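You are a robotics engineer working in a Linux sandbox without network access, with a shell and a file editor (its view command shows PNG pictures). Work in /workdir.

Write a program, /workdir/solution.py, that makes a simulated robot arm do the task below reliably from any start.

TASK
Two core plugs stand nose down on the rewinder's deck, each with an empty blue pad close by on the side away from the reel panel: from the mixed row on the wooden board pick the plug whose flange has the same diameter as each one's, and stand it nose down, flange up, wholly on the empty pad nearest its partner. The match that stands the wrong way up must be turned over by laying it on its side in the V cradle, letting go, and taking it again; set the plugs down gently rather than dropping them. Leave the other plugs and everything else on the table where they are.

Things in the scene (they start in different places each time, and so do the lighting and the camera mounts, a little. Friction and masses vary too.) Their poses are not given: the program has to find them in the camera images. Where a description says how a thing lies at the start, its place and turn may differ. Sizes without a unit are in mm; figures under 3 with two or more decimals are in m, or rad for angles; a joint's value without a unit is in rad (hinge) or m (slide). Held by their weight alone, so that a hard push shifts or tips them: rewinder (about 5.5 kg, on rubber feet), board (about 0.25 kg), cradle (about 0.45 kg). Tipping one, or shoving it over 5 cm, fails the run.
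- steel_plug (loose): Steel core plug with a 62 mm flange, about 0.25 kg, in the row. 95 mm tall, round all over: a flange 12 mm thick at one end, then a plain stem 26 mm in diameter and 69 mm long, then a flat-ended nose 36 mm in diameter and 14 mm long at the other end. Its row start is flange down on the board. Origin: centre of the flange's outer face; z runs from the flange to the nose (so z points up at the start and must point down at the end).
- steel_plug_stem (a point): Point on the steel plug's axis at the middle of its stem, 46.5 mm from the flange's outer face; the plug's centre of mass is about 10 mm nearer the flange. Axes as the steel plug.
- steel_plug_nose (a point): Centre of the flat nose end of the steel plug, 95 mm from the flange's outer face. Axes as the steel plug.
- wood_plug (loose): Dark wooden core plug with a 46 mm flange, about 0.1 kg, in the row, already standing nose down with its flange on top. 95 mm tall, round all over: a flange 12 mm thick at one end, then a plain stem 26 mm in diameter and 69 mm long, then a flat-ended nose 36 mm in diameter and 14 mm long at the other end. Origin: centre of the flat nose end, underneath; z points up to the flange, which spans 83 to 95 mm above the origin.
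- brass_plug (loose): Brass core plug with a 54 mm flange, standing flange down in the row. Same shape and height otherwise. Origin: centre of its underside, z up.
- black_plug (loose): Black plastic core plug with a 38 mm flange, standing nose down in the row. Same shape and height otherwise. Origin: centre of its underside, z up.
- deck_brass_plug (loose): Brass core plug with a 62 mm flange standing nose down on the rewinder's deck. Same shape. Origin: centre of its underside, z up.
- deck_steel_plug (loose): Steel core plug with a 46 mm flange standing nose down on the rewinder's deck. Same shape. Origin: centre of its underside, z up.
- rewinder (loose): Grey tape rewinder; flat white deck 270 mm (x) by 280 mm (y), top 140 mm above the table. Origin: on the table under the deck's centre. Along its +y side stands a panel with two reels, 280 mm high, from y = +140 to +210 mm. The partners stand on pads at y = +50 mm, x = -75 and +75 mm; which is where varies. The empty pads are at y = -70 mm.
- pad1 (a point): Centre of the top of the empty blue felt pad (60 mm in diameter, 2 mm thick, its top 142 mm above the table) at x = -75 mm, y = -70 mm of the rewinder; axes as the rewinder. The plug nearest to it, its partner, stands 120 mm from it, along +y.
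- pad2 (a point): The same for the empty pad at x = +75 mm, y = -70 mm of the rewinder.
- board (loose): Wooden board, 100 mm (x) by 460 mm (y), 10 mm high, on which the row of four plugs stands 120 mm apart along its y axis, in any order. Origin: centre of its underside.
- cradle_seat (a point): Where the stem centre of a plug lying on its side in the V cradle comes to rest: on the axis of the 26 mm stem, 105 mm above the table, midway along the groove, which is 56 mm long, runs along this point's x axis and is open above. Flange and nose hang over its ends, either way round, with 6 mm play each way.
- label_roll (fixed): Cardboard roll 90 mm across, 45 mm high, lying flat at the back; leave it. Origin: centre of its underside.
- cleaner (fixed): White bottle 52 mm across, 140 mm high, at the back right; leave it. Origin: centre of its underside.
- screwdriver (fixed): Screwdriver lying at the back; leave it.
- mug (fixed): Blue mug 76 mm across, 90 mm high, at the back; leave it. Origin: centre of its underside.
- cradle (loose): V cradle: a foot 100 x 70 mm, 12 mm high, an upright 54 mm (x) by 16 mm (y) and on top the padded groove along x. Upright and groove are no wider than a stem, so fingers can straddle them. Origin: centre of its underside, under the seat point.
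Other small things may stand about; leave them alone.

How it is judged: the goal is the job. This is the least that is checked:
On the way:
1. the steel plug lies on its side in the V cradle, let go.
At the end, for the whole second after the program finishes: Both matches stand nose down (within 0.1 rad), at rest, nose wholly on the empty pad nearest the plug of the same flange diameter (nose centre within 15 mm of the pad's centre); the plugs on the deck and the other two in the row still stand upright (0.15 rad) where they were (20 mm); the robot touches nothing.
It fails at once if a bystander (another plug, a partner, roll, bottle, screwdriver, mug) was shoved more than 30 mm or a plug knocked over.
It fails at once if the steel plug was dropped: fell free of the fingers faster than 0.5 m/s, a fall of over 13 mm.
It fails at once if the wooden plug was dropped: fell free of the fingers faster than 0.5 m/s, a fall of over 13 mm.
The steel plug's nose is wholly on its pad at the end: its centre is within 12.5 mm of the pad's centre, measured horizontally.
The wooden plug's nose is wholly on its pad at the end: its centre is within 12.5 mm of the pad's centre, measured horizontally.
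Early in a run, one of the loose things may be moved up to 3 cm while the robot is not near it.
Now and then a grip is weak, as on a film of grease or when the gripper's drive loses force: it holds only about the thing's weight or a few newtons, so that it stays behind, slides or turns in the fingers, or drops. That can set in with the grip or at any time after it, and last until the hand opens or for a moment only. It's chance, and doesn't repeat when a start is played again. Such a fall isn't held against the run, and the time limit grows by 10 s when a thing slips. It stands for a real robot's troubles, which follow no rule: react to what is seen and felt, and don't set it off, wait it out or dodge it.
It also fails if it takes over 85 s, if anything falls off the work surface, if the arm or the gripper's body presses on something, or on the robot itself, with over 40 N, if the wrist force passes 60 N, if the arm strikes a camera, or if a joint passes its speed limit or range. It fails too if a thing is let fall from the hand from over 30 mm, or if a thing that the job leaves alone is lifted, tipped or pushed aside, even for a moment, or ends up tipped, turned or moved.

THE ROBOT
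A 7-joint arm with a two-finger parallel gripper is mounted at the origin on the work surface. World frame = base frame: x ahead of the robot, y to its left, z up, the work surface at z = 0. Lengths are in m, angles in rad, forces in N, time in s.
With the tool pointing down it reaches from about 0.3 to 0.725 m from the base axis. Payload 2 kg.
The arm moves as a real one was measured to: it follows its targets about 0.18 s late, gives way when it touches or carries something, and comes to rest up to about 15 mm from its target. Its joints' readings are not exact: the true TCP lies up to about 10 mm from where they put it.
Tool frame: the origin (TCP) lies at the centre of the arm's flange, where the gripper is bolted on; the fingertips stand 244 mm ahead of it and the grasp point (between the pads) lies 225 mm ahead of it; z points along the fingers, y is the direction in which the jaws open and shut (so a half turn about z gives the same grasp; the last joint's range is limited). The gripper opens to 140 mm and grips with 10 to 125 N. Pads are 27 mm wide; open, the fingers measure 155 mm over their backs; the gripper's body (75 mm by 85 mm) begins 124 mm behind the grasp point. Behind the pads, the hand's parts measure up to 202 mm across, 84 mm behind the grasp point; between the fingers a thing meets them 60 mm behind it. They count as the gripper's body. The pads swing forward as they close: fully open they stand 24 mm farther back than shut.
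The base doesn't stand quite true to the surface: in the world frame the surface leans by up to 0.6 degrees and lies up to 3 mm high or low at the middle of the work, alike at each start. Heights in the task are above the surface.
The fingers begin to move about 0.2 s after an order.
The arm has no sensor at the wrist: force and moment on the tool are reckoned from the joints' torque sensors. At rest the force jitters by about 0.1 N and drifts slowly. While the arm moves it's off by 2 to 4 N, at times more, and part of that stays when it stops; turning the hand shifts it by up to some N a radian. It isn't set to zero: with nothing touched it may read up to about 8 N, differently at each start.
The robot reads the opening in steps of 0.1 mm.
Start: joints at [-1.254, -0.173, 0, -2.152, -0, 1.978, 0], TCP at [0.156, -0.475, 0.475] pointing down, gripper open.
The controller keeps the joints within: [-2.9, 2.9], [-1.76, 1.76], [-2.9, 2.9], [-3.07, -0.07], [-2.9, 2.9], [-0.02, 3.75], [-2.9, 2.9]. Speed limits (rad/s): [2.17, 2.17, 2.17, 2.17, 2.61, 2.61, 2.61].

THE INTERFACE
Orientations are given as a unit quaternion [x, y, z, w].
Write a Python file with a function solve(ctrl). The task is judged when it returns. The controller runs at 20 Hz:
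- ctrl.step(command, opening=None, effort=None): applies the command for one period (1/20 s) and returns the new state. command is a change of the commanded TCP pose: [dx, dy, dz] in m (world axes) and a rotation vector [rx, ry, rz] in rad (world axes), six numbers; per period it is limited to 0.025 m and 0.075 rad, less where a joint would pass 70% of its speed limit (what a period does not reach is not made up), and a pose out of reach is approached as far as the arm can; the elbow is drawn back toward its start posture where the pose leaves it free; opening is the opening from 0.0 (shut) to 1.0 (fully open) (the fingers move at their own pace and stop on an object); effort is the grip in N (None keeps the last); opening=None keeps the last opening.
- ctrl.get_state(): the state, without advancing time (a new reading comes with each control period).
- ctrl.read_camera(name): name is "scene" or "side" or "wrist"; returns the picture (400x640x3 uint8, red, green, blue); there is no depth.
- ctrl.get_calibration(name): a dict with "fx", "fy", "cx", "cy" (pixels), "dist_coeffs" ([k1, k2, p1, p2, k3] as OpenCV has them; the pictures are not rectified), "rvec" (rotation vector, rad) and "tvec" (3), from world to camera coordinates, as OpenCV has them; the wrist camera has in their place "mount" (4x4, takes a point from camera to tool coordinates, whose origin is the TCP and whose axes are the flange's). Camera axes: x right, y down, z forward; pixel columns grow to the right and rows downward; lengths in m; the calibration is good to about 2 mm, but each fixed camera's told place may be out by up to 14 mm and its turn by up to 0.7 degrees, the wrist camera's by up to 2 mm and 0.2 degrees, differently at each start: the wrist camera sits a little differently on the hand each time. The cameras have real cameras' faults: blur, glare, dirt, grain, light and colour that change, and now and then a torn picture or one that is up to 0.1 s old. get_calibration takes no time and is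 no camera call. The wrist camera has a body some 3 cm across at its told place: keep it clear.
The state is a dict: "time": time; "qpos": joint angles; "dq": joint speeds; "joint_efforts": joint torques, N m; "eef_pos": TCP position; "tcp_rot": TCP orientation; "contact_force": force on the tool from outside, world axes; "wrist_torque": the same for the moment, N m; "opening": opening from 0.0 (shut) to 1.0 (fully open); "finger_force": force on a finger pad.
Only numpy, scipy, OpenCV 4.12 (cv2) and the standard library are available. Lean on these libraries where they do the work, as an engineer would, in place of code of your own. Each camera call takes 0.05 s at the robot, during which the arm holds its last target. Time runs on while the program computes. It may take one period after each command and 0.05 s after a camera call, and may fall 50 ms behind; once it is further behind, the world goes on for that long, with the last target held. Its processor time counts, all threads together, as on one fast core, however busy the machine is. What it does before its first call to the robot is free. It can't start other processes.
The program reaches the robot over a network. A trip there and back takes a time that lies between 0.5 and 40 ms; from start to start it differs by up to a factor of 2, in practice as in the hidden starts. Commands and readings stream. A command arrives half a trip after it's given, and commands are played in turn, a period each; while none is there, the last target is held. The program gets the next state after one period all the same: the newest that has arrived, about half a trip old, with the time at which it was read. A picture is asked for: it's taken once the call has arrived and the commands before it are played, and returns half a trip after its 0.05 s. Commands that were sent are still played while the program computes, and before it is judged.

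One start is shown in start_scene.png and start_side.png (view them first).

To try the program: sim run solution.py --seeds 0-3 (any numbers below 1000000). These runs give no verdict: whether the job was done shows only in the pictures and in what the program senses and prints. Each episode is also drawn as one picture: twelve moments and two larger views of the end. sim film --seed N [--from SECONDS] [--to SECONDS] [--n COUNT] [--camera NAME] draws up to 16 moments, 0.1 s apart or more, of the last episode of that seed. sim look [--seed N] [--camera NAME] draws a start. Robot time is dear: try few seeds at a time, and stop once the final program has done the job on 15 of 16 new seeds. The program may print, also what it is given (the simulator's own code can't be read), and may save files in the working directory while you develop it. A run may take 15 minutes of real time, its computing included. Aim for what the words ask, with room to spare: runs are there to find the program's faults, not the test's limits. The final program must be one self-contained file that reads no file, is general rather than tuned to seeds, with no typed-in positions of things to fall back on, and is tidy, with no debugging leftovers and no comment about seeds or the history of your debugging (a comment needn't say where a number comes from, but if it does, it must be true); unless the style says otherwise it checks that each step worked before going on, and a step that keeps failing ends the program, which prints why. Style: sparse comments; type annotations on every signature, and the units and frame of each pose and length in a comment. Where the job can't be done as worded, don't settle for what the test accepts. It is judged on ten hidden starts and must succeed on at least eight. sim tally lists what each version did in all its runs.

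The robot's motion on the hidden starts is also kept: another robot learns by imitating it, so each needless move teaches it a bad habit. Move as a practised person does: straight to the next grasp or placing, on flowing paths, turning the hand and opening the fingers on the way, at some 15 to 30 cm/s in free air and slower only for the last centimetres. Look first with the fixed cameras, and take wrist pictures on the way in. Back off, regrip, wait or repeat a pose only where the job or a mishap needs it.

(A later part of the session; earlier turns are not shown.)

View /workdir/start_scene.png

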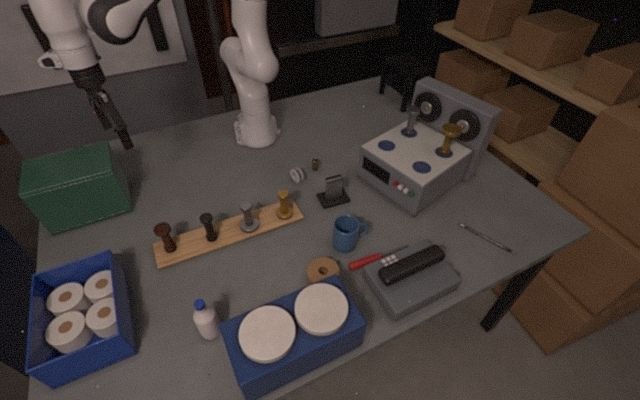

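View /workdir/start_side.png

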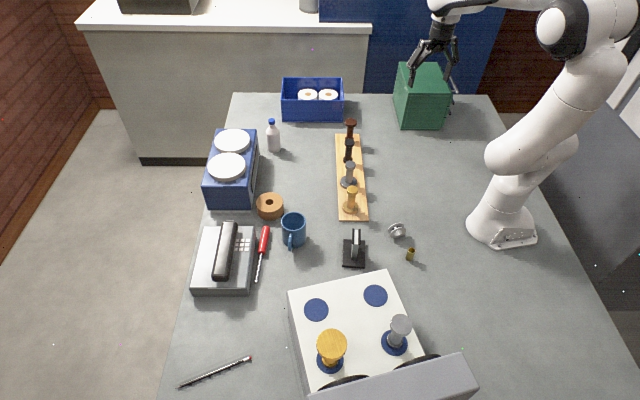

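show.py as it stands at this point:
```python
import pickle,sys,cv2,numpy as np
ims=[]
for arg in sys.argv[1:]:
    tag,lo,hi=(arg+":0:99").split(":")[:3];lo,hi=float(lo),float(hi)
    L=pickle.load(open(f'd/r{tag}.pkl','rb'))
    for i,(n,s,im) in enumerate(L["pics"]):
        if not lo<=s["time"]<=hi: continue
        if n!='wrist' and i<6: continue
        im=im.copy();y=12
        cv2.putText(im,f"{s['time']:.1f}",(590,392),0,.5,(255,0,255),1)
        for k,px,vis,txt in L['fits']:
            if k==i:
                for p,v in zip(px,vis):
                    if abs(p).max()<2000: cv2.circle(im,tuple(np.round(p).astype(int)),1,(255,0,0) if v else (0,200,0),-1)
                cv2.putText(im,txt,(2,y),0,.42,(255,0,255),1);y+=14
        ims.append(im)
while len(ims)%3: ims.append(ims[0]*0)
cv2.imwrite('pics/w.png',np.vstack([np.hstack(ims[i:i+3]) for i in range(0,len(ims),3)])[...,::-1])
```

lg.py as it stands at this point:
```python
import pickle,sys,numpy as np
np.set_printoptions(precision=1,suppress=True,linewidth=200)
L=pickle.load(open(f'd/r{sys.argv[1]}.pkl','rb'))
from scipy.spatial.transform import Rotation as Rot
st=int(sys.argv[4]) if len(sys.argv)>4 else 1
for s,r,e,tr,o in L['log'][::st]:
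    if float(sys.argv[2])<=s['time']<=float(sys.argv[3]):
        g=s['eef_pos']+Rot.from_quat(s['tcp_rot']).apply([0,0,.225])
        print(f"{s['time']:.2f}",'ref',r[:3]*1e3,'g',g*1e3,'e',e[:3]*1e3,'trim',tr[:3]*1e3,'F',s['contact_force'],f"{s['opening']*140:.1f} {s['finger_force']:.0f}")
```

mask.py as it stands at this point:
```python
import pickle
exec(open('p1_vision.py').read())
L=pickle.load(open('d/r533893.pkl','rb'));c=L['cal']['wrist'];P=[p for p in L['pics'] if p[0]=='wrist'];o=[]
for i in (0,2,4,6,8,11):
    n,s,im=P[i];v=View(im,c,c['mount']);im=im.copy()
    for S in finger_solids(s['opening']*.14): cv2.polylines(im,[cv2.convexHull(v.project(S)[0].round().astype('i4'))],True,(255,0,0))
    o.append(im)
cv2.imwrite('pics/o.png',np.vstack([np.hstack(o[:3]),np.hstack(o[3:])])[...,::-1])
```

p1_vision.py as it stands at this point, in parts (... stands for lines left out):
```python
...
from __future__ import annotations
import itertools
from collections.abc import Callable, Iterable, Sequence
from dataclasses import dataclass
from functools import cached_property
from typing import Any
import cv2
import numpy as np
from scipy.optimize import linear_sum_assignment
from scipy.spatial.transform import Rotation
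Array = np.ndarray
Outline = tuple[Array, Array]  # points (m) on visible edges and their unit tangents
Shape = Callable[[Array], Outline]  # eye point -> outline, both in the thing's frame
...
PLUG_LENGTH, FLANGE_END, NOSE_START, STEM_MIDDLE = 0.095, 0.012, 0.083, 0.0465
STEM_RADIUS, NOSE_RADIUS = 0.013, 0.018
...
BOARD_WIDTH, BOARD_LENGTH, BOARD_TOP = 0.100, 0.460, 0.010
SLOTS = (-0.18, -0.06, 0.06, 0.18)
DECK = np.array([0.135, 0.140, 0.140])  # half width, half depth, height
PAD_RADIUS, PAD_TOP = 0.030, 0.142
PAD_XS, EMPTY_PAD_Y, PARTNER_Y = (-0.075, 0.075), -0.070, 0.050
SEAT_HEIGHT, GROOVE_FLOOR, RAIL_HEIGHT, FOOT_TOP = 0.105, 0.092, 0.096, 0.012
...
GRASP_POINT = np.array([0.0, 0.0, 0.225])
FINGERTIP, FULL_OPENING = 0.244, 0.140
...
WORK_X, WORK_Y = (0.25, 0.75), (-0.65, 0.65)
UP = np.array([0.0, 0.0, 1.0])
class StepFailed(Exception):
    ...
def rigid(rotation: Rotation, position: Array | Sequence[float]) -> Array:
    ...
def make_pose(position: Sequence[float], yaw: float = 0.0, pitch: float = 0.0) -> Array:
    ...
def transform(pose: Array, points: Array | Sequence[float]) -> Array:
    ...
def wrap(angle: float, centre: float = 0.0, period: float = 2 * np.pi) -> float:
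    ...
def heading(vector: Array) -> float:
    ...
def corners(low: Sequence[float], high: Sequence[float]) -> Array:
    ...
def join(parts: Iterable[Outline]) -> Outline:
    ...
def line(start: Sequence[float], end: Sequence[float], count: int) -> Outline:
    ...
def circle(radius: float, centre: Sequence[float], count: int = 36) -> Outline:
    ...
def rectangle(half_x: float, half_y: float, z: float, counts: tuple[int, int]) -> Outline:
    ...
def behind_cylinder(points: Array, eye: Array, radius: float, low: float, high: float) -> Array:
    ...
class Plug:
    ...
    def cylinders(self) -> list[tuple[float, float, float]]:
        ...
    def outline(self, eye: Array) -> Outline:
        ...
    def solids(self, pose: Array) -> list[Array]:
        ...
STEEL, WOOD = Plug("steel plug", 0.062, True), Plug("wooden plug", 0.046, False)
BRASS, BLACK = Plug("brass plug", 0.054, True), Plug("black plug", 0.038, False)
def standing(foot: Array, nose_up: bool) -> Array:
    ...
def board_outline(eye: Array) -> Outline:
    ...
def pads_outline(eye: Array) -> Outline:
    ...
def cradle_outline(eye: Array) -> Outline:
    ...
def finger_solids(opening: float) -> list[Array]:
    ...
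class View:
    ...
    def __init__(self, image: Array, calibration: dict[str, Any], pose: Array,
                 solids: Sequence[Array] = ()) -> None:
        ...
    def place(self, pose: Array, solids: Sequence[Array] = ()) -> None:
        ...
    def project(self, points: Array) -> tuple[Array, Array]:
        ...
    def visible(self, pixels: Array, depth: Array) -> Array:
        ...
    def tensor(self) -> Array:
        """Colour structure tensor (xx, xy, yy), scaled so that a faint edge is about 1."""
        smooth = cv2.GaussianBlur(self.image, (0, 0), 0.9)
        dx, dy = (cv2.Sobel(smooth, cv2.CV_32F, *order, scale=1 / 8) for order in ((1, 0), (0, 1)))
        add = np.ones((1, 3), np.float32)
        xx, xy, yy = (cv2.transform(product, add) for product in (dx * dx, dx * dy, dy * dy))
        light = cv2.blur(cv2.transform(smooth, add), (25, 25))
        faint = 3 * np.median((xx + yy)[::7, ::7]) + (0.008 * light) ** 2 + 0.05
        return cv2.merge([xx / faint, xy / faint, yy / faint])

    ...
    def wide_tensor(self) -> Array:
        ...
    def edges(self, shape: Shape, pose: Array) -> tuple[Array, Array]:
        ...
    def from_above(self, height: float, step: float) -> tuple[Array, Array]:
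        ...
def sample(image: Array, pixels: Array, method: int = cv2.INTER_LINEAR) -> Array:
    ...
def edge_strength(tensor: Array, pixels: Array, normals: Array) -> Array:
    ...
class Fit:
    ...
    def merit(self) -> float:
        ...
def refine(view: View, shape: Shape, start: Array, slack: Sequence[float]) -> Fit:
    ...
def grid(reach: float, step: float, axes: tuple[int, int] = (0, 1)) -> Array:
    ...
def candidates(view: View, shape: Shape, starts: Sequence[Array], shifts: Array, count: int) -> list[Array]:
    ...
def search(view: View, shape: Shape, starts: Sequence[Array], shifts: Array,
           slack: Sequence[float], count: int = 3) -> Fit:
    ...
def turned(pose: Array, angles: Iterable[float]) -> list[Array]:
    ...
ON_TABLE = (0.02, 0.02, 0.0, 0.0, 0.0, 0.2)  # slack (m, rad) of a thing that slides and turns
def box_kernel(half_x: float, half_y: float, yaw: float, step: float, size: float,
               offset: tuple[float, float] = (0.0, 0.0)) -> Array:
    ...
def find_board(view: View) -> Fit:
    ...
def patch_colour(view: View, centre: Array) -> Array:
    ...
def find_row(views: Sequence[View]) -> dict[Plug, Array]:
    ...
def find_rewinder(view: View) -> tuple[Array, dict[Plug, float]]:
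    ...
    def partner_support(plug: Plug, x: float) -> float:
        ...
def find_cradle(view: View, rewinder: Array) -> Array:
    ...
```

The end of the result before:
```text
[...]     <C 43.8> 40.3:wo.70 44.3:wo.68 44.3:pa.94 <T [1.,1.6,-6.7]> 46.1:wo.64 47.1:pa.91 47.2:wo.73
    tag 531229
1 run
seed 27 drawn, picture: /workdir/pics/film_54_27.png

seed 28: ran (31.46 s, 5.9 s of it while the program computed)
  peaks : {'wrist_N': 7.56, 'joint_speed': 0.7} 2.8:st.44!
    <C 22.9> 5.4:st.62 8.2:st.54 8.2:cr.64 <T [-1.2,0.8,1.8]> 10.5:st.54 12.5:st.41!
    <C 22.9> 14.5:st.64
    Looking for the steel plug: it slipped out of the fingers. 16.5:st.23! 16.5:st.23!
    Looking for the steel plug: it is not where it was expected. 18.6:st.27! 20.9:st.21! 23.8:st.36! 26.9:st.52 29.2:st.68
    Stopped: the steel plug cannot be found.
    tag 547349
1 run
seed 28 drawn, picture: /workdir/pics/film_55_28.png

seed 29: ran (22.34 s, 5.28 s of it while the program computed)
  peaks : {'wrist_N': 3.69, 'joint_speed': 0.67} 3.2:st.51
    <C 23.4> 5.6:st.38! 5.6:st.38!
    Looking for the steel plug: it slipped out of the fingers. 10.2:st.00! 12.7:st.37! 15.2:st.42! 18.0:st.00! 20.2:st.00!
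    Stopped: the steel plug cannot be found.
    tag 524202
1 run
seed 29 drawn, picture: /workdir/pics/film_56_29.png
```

```bash
cd /workdir; python3 show.py 524001:29:40 547349:2:30; cp pics/w.png pics/o.png; python3 show.py 524202:3:23 531229:6:10; python3 lg.py 524001 33.6 37 3; python3 - <<'E'
import pickle,numpy as np
for x in pickle.load(open('/workdir/d/r524001.pkl','rb'))['log'][-110::12]: print(round(x[0]['time'],1),x[0]['qpos'].round(2),x[1].round(2))
E
```

View /workdir/pics/o.png

View /workdir/pics/w.png

View /workdir/pics/film_52_23.png

```text
33.79 ref [ 380.2 -128.3  149.3] g [ 378.8 -126.5  151. ] e [ 0.1 -2.   2.8] trim [0.4 1.5 0.3] F [-4.9  4.1 -0.2] 56.0 0
33.94 ref [ 389.4 -131.4  139.7] g [ 381.6 -127.7  151.3] e [-1.1 -1.8  2.9] trim [0.3 1.2 0.8] F [-6.   3.4 -0.6] 56.0 0
34.09 ref [ 397.1 -134.1  116.5] g [ 388.7 -130.8  146.6] e [-1.4 -0.8  1.6] trim [0.2 1.1 0.9] F [-5.5  4.6  0.8] 56.0 0
34.24 ref [ 398.  -134.4   87. ] g [ 394.7 -134.2  129.2] e [ 1. -0. -1.] trim [0.2 1.1 0.9] F [-6.4  4.3  0.7] 56.0 0
34.39 ref [ 398.  -134.4   57.6] g [ 396.5 -136.3  102.7] e [ 2.9  1.7 -3.8] trim [0.3 1.2 0.8] F [-4.4  6.  -0.7] 56.0 0
34.54 ref [ 398.  -134.4   34.3] g [ 395.  -137.5   74.2] e [ 3.9  3.5 -5.2] trim [0.5 1.3 0.5] F [-6.6  5.4  0.1] 56.0 0
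34.69 ref [ 398.  -134.4   24.8] g [ 396.4 -137.9   51.6] e [ 3.2  5.4 -9. ] trim [ 0.8  1.7 -0.1] F [-4.9  3.5 -1.3] 56.0 0
34.84 ref [ 398.  -134.4   24.1] g [ 397.2 -134.7   35.4] e [ 1.6  2.6 -9. ] trim [ 1.1  2.3 -1.6] F [-6.   4.  -1.1] 56.0 0
34.99 ref [ 398.  -134.4   24.1] g [ 399.6 -133.2   26. ] e [-0.5  0.5 -2.4] trim [ 1.2  2.6 -2.9] F [-4.   3.7  1.2] 56.0 0
28.3 [-0.47 -0.18  0.11 -2.12 -0.01  1.95  1.27] [ 0.46 -0.11  0.26 -1.65 -0.  ]
29.0 [-0.27 -0.39  0.28 -2.31  0.08  1.95  1.64] [ 0.43  0.06  0.26 -1.69 -0.01]
29.6 [-0.16 -0.4   0.32 -2.28  0.1   1.9   1.79] [ 0.43  0.07  0.31 -1.69 -0.  ]
30.2 [-0.15 -0.42  0.18 -2.14  0.04  1.73  1.77] [ 0.43  0.02  0.35 -1.75  0.  ]
31.9 [-0.11 -0.42  0.14 -2.13  0.01  1.72  1.74] [ 0.43  0.01  0.34 -1.64  0.04]
32.5 [-0.05 -0.53  0.06 -2.41 -0.19  1.93  1.32] [ 0.4  -0.07  0.26 -1.03  0.25]
33.1 [-0.05 -0.81 -0.16 -2.89 -0.47  2.38  0.79] [ 0.38 -0.13  0.17 -0.56  0.41]
33.8 [-0.1  -0.74 -0.25 -3.03 -0.62  2.67  0.71] [ 0.38 -0.13  0.15 -0.54  0.41]
34.4 [-0.2  -0.46 -0.22 -2.99 -0.74  2.9   0.82] [ 0.4  -0.13  0.06 -0.55  0.39]
35.0 [-0.58 -0.08  0.06 -2.83 -1.52  3.14  1.53] [ 0.4  -0.13  0.02 -0.55  0.39]
```

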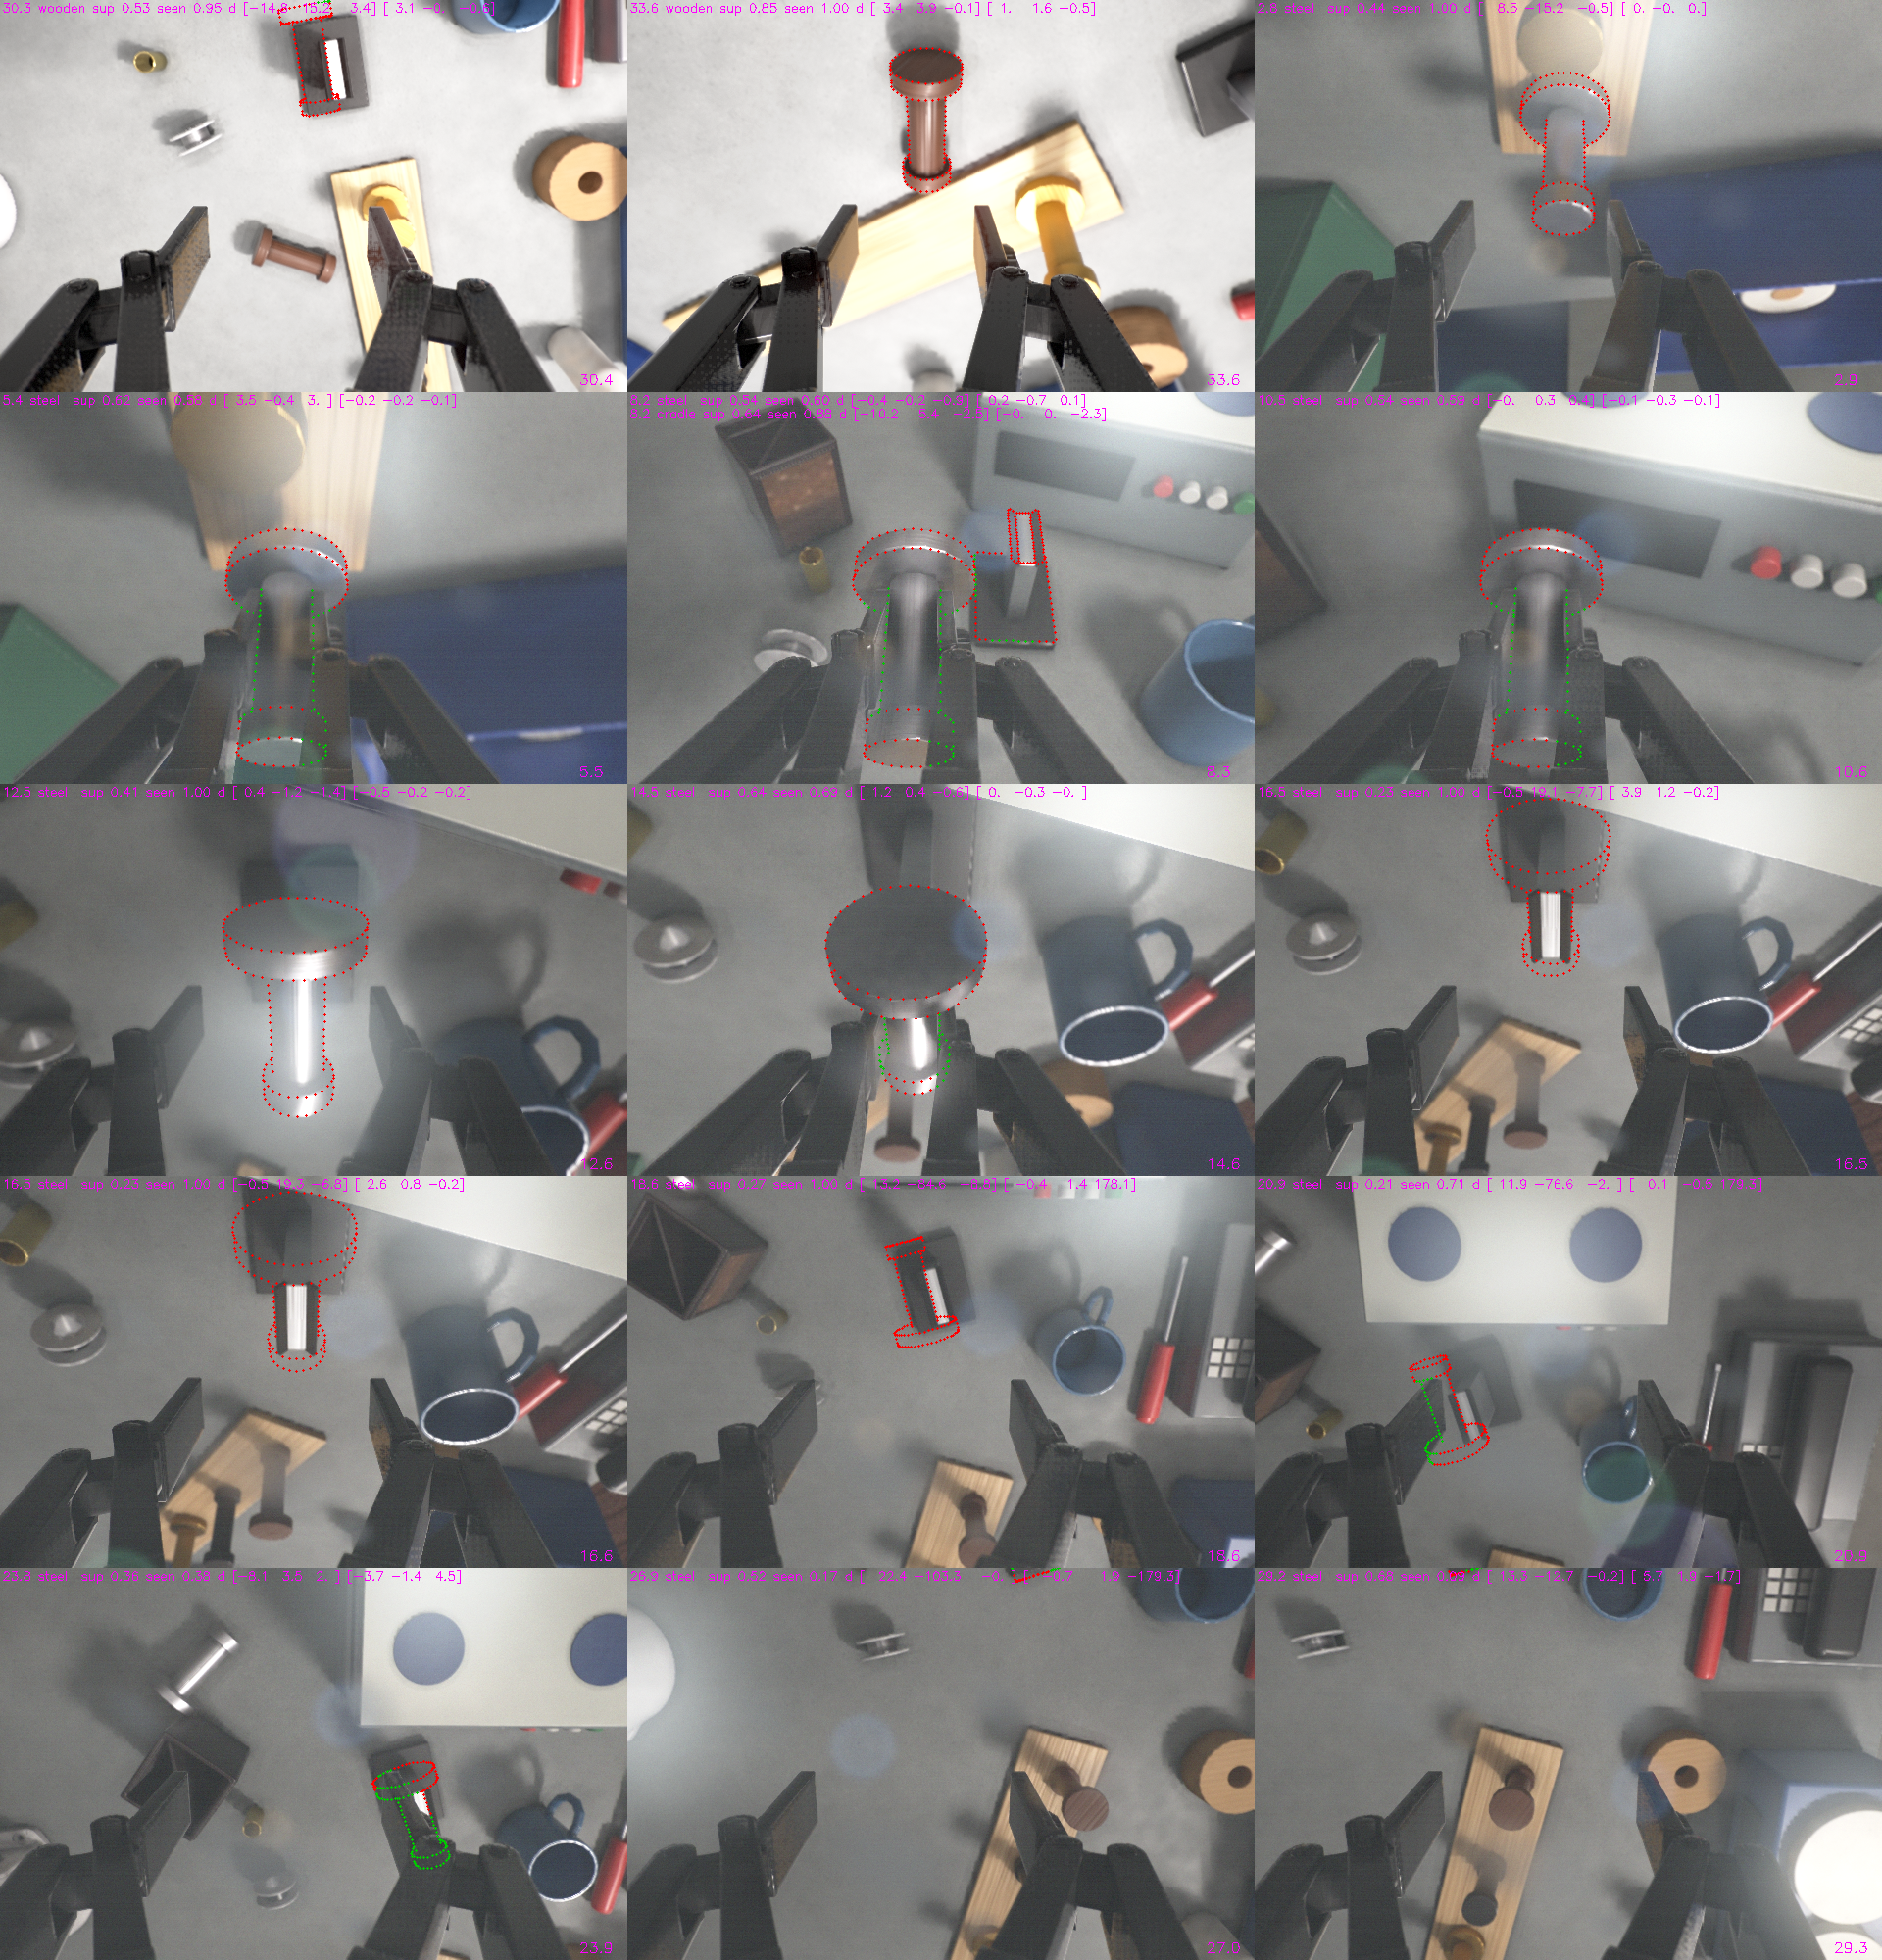

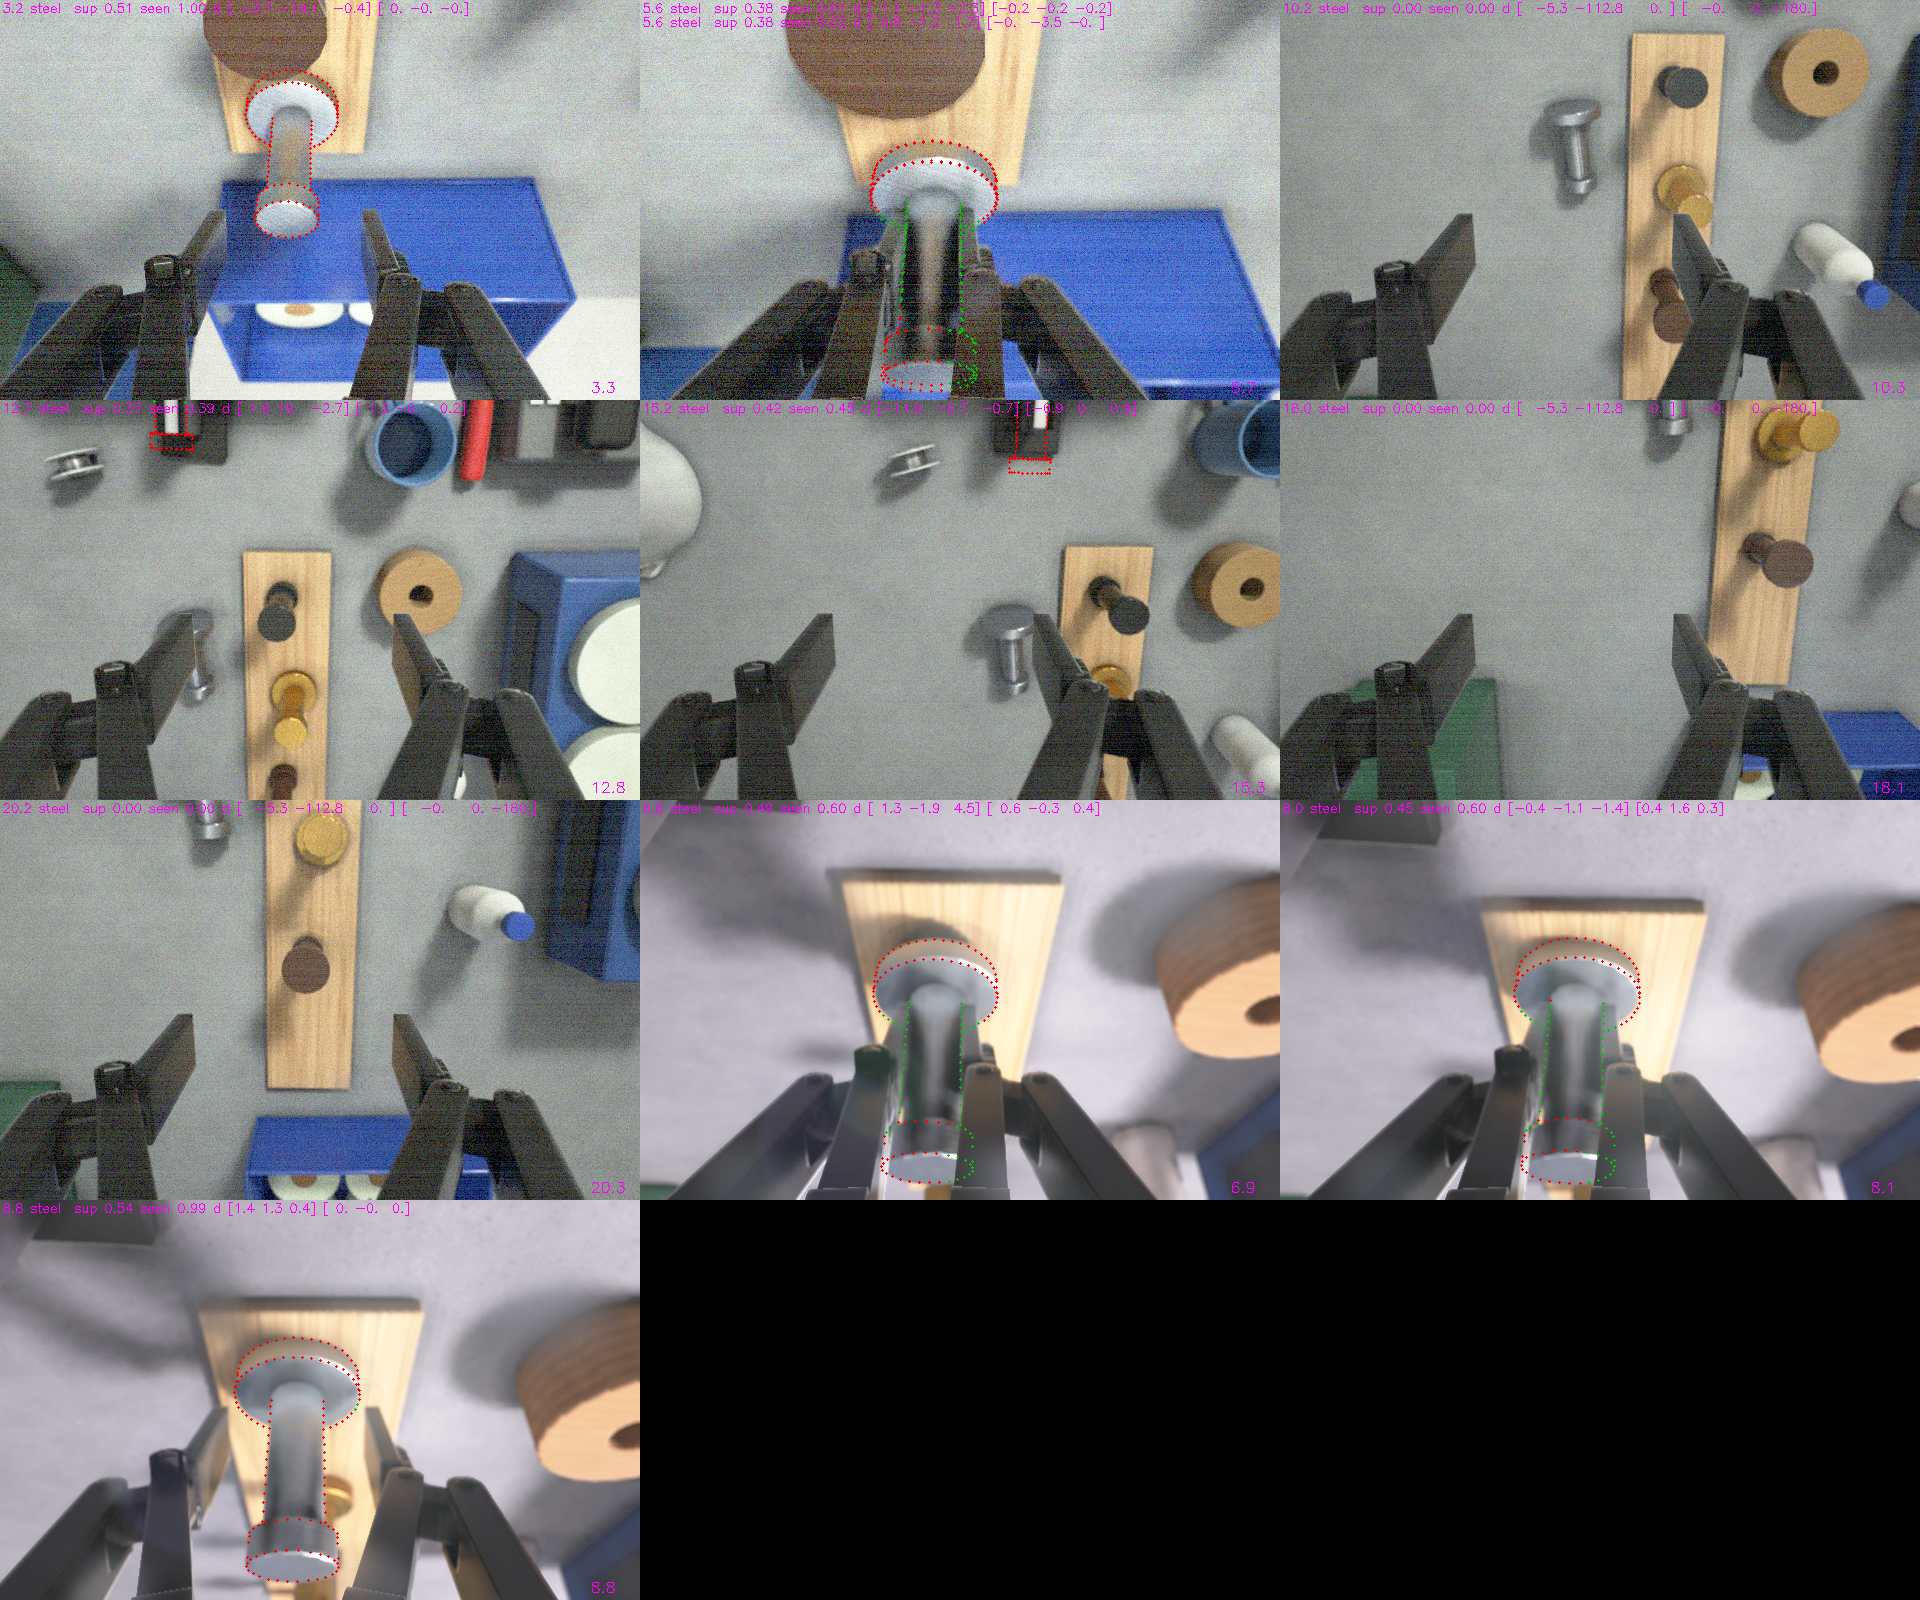

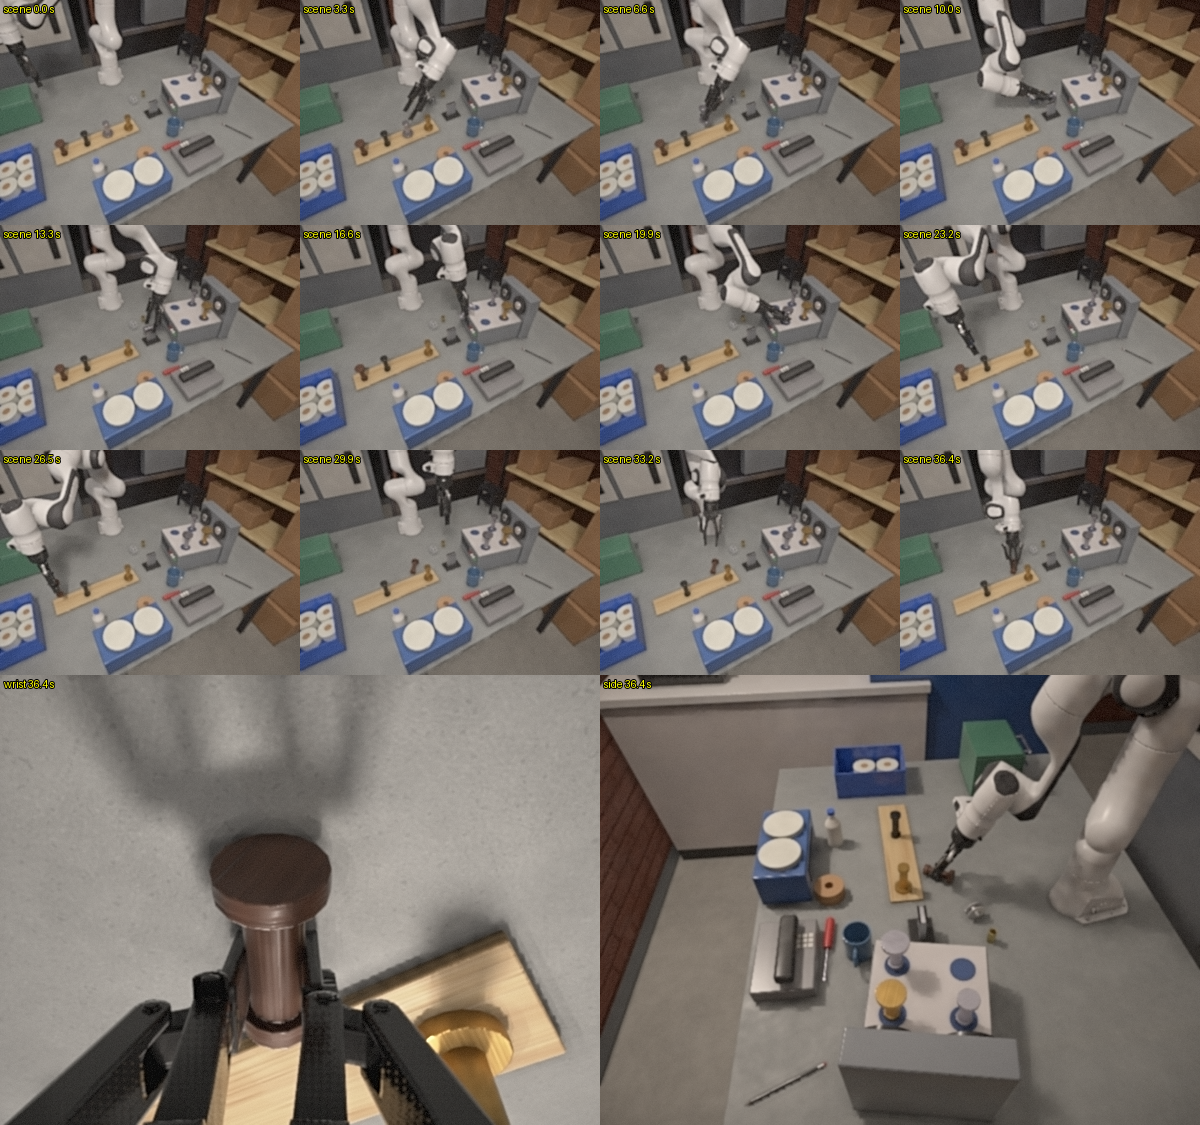

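```bash
cd /workdir; export OMP_NUM_THREADS=1 OPENBLAS_NUM_THREADS=1; cp d/r547349.pkl d/r524202.pkl k/; cp d/r531229.pkl k/; python3 lg.py 524001 35.0 37 2 | cut -c1-150;  python3 - <<'E'
import pickle
L=pickle.load(open('/workdir/d/r524001.pkl','rb'))['log']
for x in L[-30::2]: print(round(x[0]['time'],2),x[0]['contact_force'].round(1),x[0]['qpos'].round(2),round(x[0]['opening']*140),round(x[0]['finger_force']))
E
cat > sep.py <<'E'
import pickle,glob,sys
from multiprocessing import Pool
src=open('p1_vision.py').read()
src=src.replace("(0, 0), 0.9)","(0, 0), PP[0])").replace("faint = 3 * np","faint = PP[1] * np").replace("(0.008 * light)","(PP[2] * light)").replace("[::7, ::7]) +","[::7, ::7]) + PP[3]**2*np.percentile((xx+yy)[::5,::5],95) +")
exec(src);cv2.setNumThreads(1);np.set_printoptions(precision=2,suppress=True,linewidth=200)
D=[]
for f in glob.glob('d/r*.pkl'):
    L=pickle.load(open(f,'rb'));c=L['cal']['wrist'];seen=set()
    for n,i,P,V,sup,se in L.get('obs',[]):
        if n[:4] in('stee','wood') and not np.allclose(V,c['mount']) and sup>.4 and se>.9 and i not in seen and L['pics'][i][1]['opening']>.4 and V[2,3]<.5 and P[2,3]<.15:
            seen.add(i);D.append((STEEL if n[0]=='s' else WOOD,L['pics'][i][2],L['pics'][i][1]['opening']*.14,c,V,P))
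def ev(pp):
    global PP;PP=pp;T=[];F=[];E=[]
    for k,(pl,im,w,c,V,P) in enumerate(D):
        tool=V@np.linalg.inv(c['mount']);v=View(im,c,V,[transform(tool,s) for s in finger_solids(w)]);sl=(.02,.02,.004,0,0,0)
        r=np.random.default_rng(k);t=search(v,pl.outline,[make_pose((*r.uniform(-.025,.025,2),0))@P],grid(.058,.002),sl);T.append(t.support);E.append(np.linalg.norm((t.pose-P)[:3,3]))
        g=grid(.058,.002);f=search(v,pl.outline,[P],g[np.linalg.norm(g,axis=1)>.025],sl)
        if np.linalg.norm((f.pose-P)[:3,3])>.015 and f.seen>.4:F.append((f.support,t.support))
    T=np.array(T);F=np.array(F);return f"{pp} n{len(T)} true {np.percentile(T,[0,3,10,50])} false {np.percentile(F[:,0],[50,90,97,100])} gap {np.percentile(F[:,1]-F[:,0],[0,5,50])} wrong {(np.array(E)>.007).sum()}"
for x in Pool(4).map(ev,[(.9,3,.008,0),(.9,3,.004,0),(.9,1.5,.004,0),(1.2,3,.004,0),(1.2,2,.003,.2),(.9,2,.002,.25),(1.2,3,.006,0),(1.2,1.5,.002,.3)]):print(x)
E
python3 sep.py
```

```text
33.52 [-6.3  3.   0.1] [-0.1  -0.76 -0.24 -3.03 -0.6   2.63  0.71] 56 0
33.69 [-4.9  3.5 -1.2] [-0.1  -0.74 -0.25 -3.03 -0.62  2.66  0.71] 56 0
33.79 [-4.9  4.1 -0.2] [-0.1  -0.74 -0.25 -3.03 -0.62  2.67  0.71] 56 0
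33.89 [-6.3  4.4 -0.9] [-0.1  -0.73 -0.25 -3.03 -0.62  2.67  0.71] 56 0
33.99 [-4.8  4.5  0.9] [-0.1  -0.71 -0.26 -3.02 -0.62  2.68  0.71] 56 0
34.09 [-5.5  4.6  0.8] [-0.11 -0.67 -0.26 -3.   -0.62  2.7   0.71] 56 0
34.19 [-4.8  4.   2.3] [-0.12 -0.61 -0.25 -2.99 -0.64  2.75  0.73] 56 0
34.29 [-4.6  3.9  0.8] [-0.15 -0.54 -0.24 -2.99 -0.68  2.82  0.76] 56 0
34.39 [-4.4  6.  -0.7] [-0.2  -0.46 -0.22 -2.99 -0.74  2.9   0.82] 56 0
34.49 [-6.7  5.1 -0.1] [-0.28 -0.37 -0.16 -2.99 -0.85  2.98  0.91] 56 0
34.59 [-7.   4.  -0.5] [-0.39 -0.29 -0.08 -2.96 -1.    3.05  1.04] 56 0
34.69 [-4.9  3.5 -1.3] [-0.48 -0.22 -0.01 -2.92 -1.17  3.09  1.19] 56 0
34.79 [-4.8  4.9 -1.5] [-0.54 -0.16  0.03 -2.89 -1.33  3.11  1.34] 56 0
34.89 [-5.5  3.6  0.6] [-0.57 -0.11  0.05 -2.85 -1.44  3.13  1.45] 56 0
34.99 [-4.   3.7  1.2] [-0.58 -0.08  0.06 -2.83 -1.52  3.14  1.53] 56 0
(0.9, 3, 0.008, 0) n89 true [0.41 0.5  0.54 0.66] false [0.22 0.28 0.3  0.34] gap [0.16 0.27 0.41] wrong 0
(0.9, 3, 0.004, 0) n89 true [0.48 0.51 0.56 0.67] false [0.24 0.3  0.32 0.37] gap [0.16 0.28 0.41] wrong 0
(0.9, 1.5, 0.004, 0) n89 true [0.51 0.53 0.58 0.7 ] false [0.26 0.32 0.35 0.39] gap [0.16 0.27 0.41] wrong 0
(1.2, 3, 0.004, 0) n89 true [0.48 0.51 0.56 0.66] false [0.23 0.29 0.32 0.35] gap [0.17 0.27 0.41] wrong 0
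(1.2, 2, 0.003, 0.2) n89 true [0.46 0.49 0.52 0.63] false [0.21 0.27 0.29 0.34] gap [0.16 0.25 0.4 ] wrong 0
(0.9, 2, 0.002, 0.25) n89 true [0.45 0.49 0.52 0.62] false [0.22 0.27 0.29 0.34] gap [0.15 0.27 0.4 ] wrong 0
(1.2, 3, 0.006, 0) n89 true [0.44 0.5  0.54 0.65] false [0.22 0.28 0.3  0.34] gap [0.17 0.25 0.41] wrong 0
(1.2, 1.5, 0.002, 0.3) n89 true [0.43 0.47 0.5  0.59] false [0.2  0.25 0.26 0.32] gap [0.15 0.25 0.38] wrong 0
```

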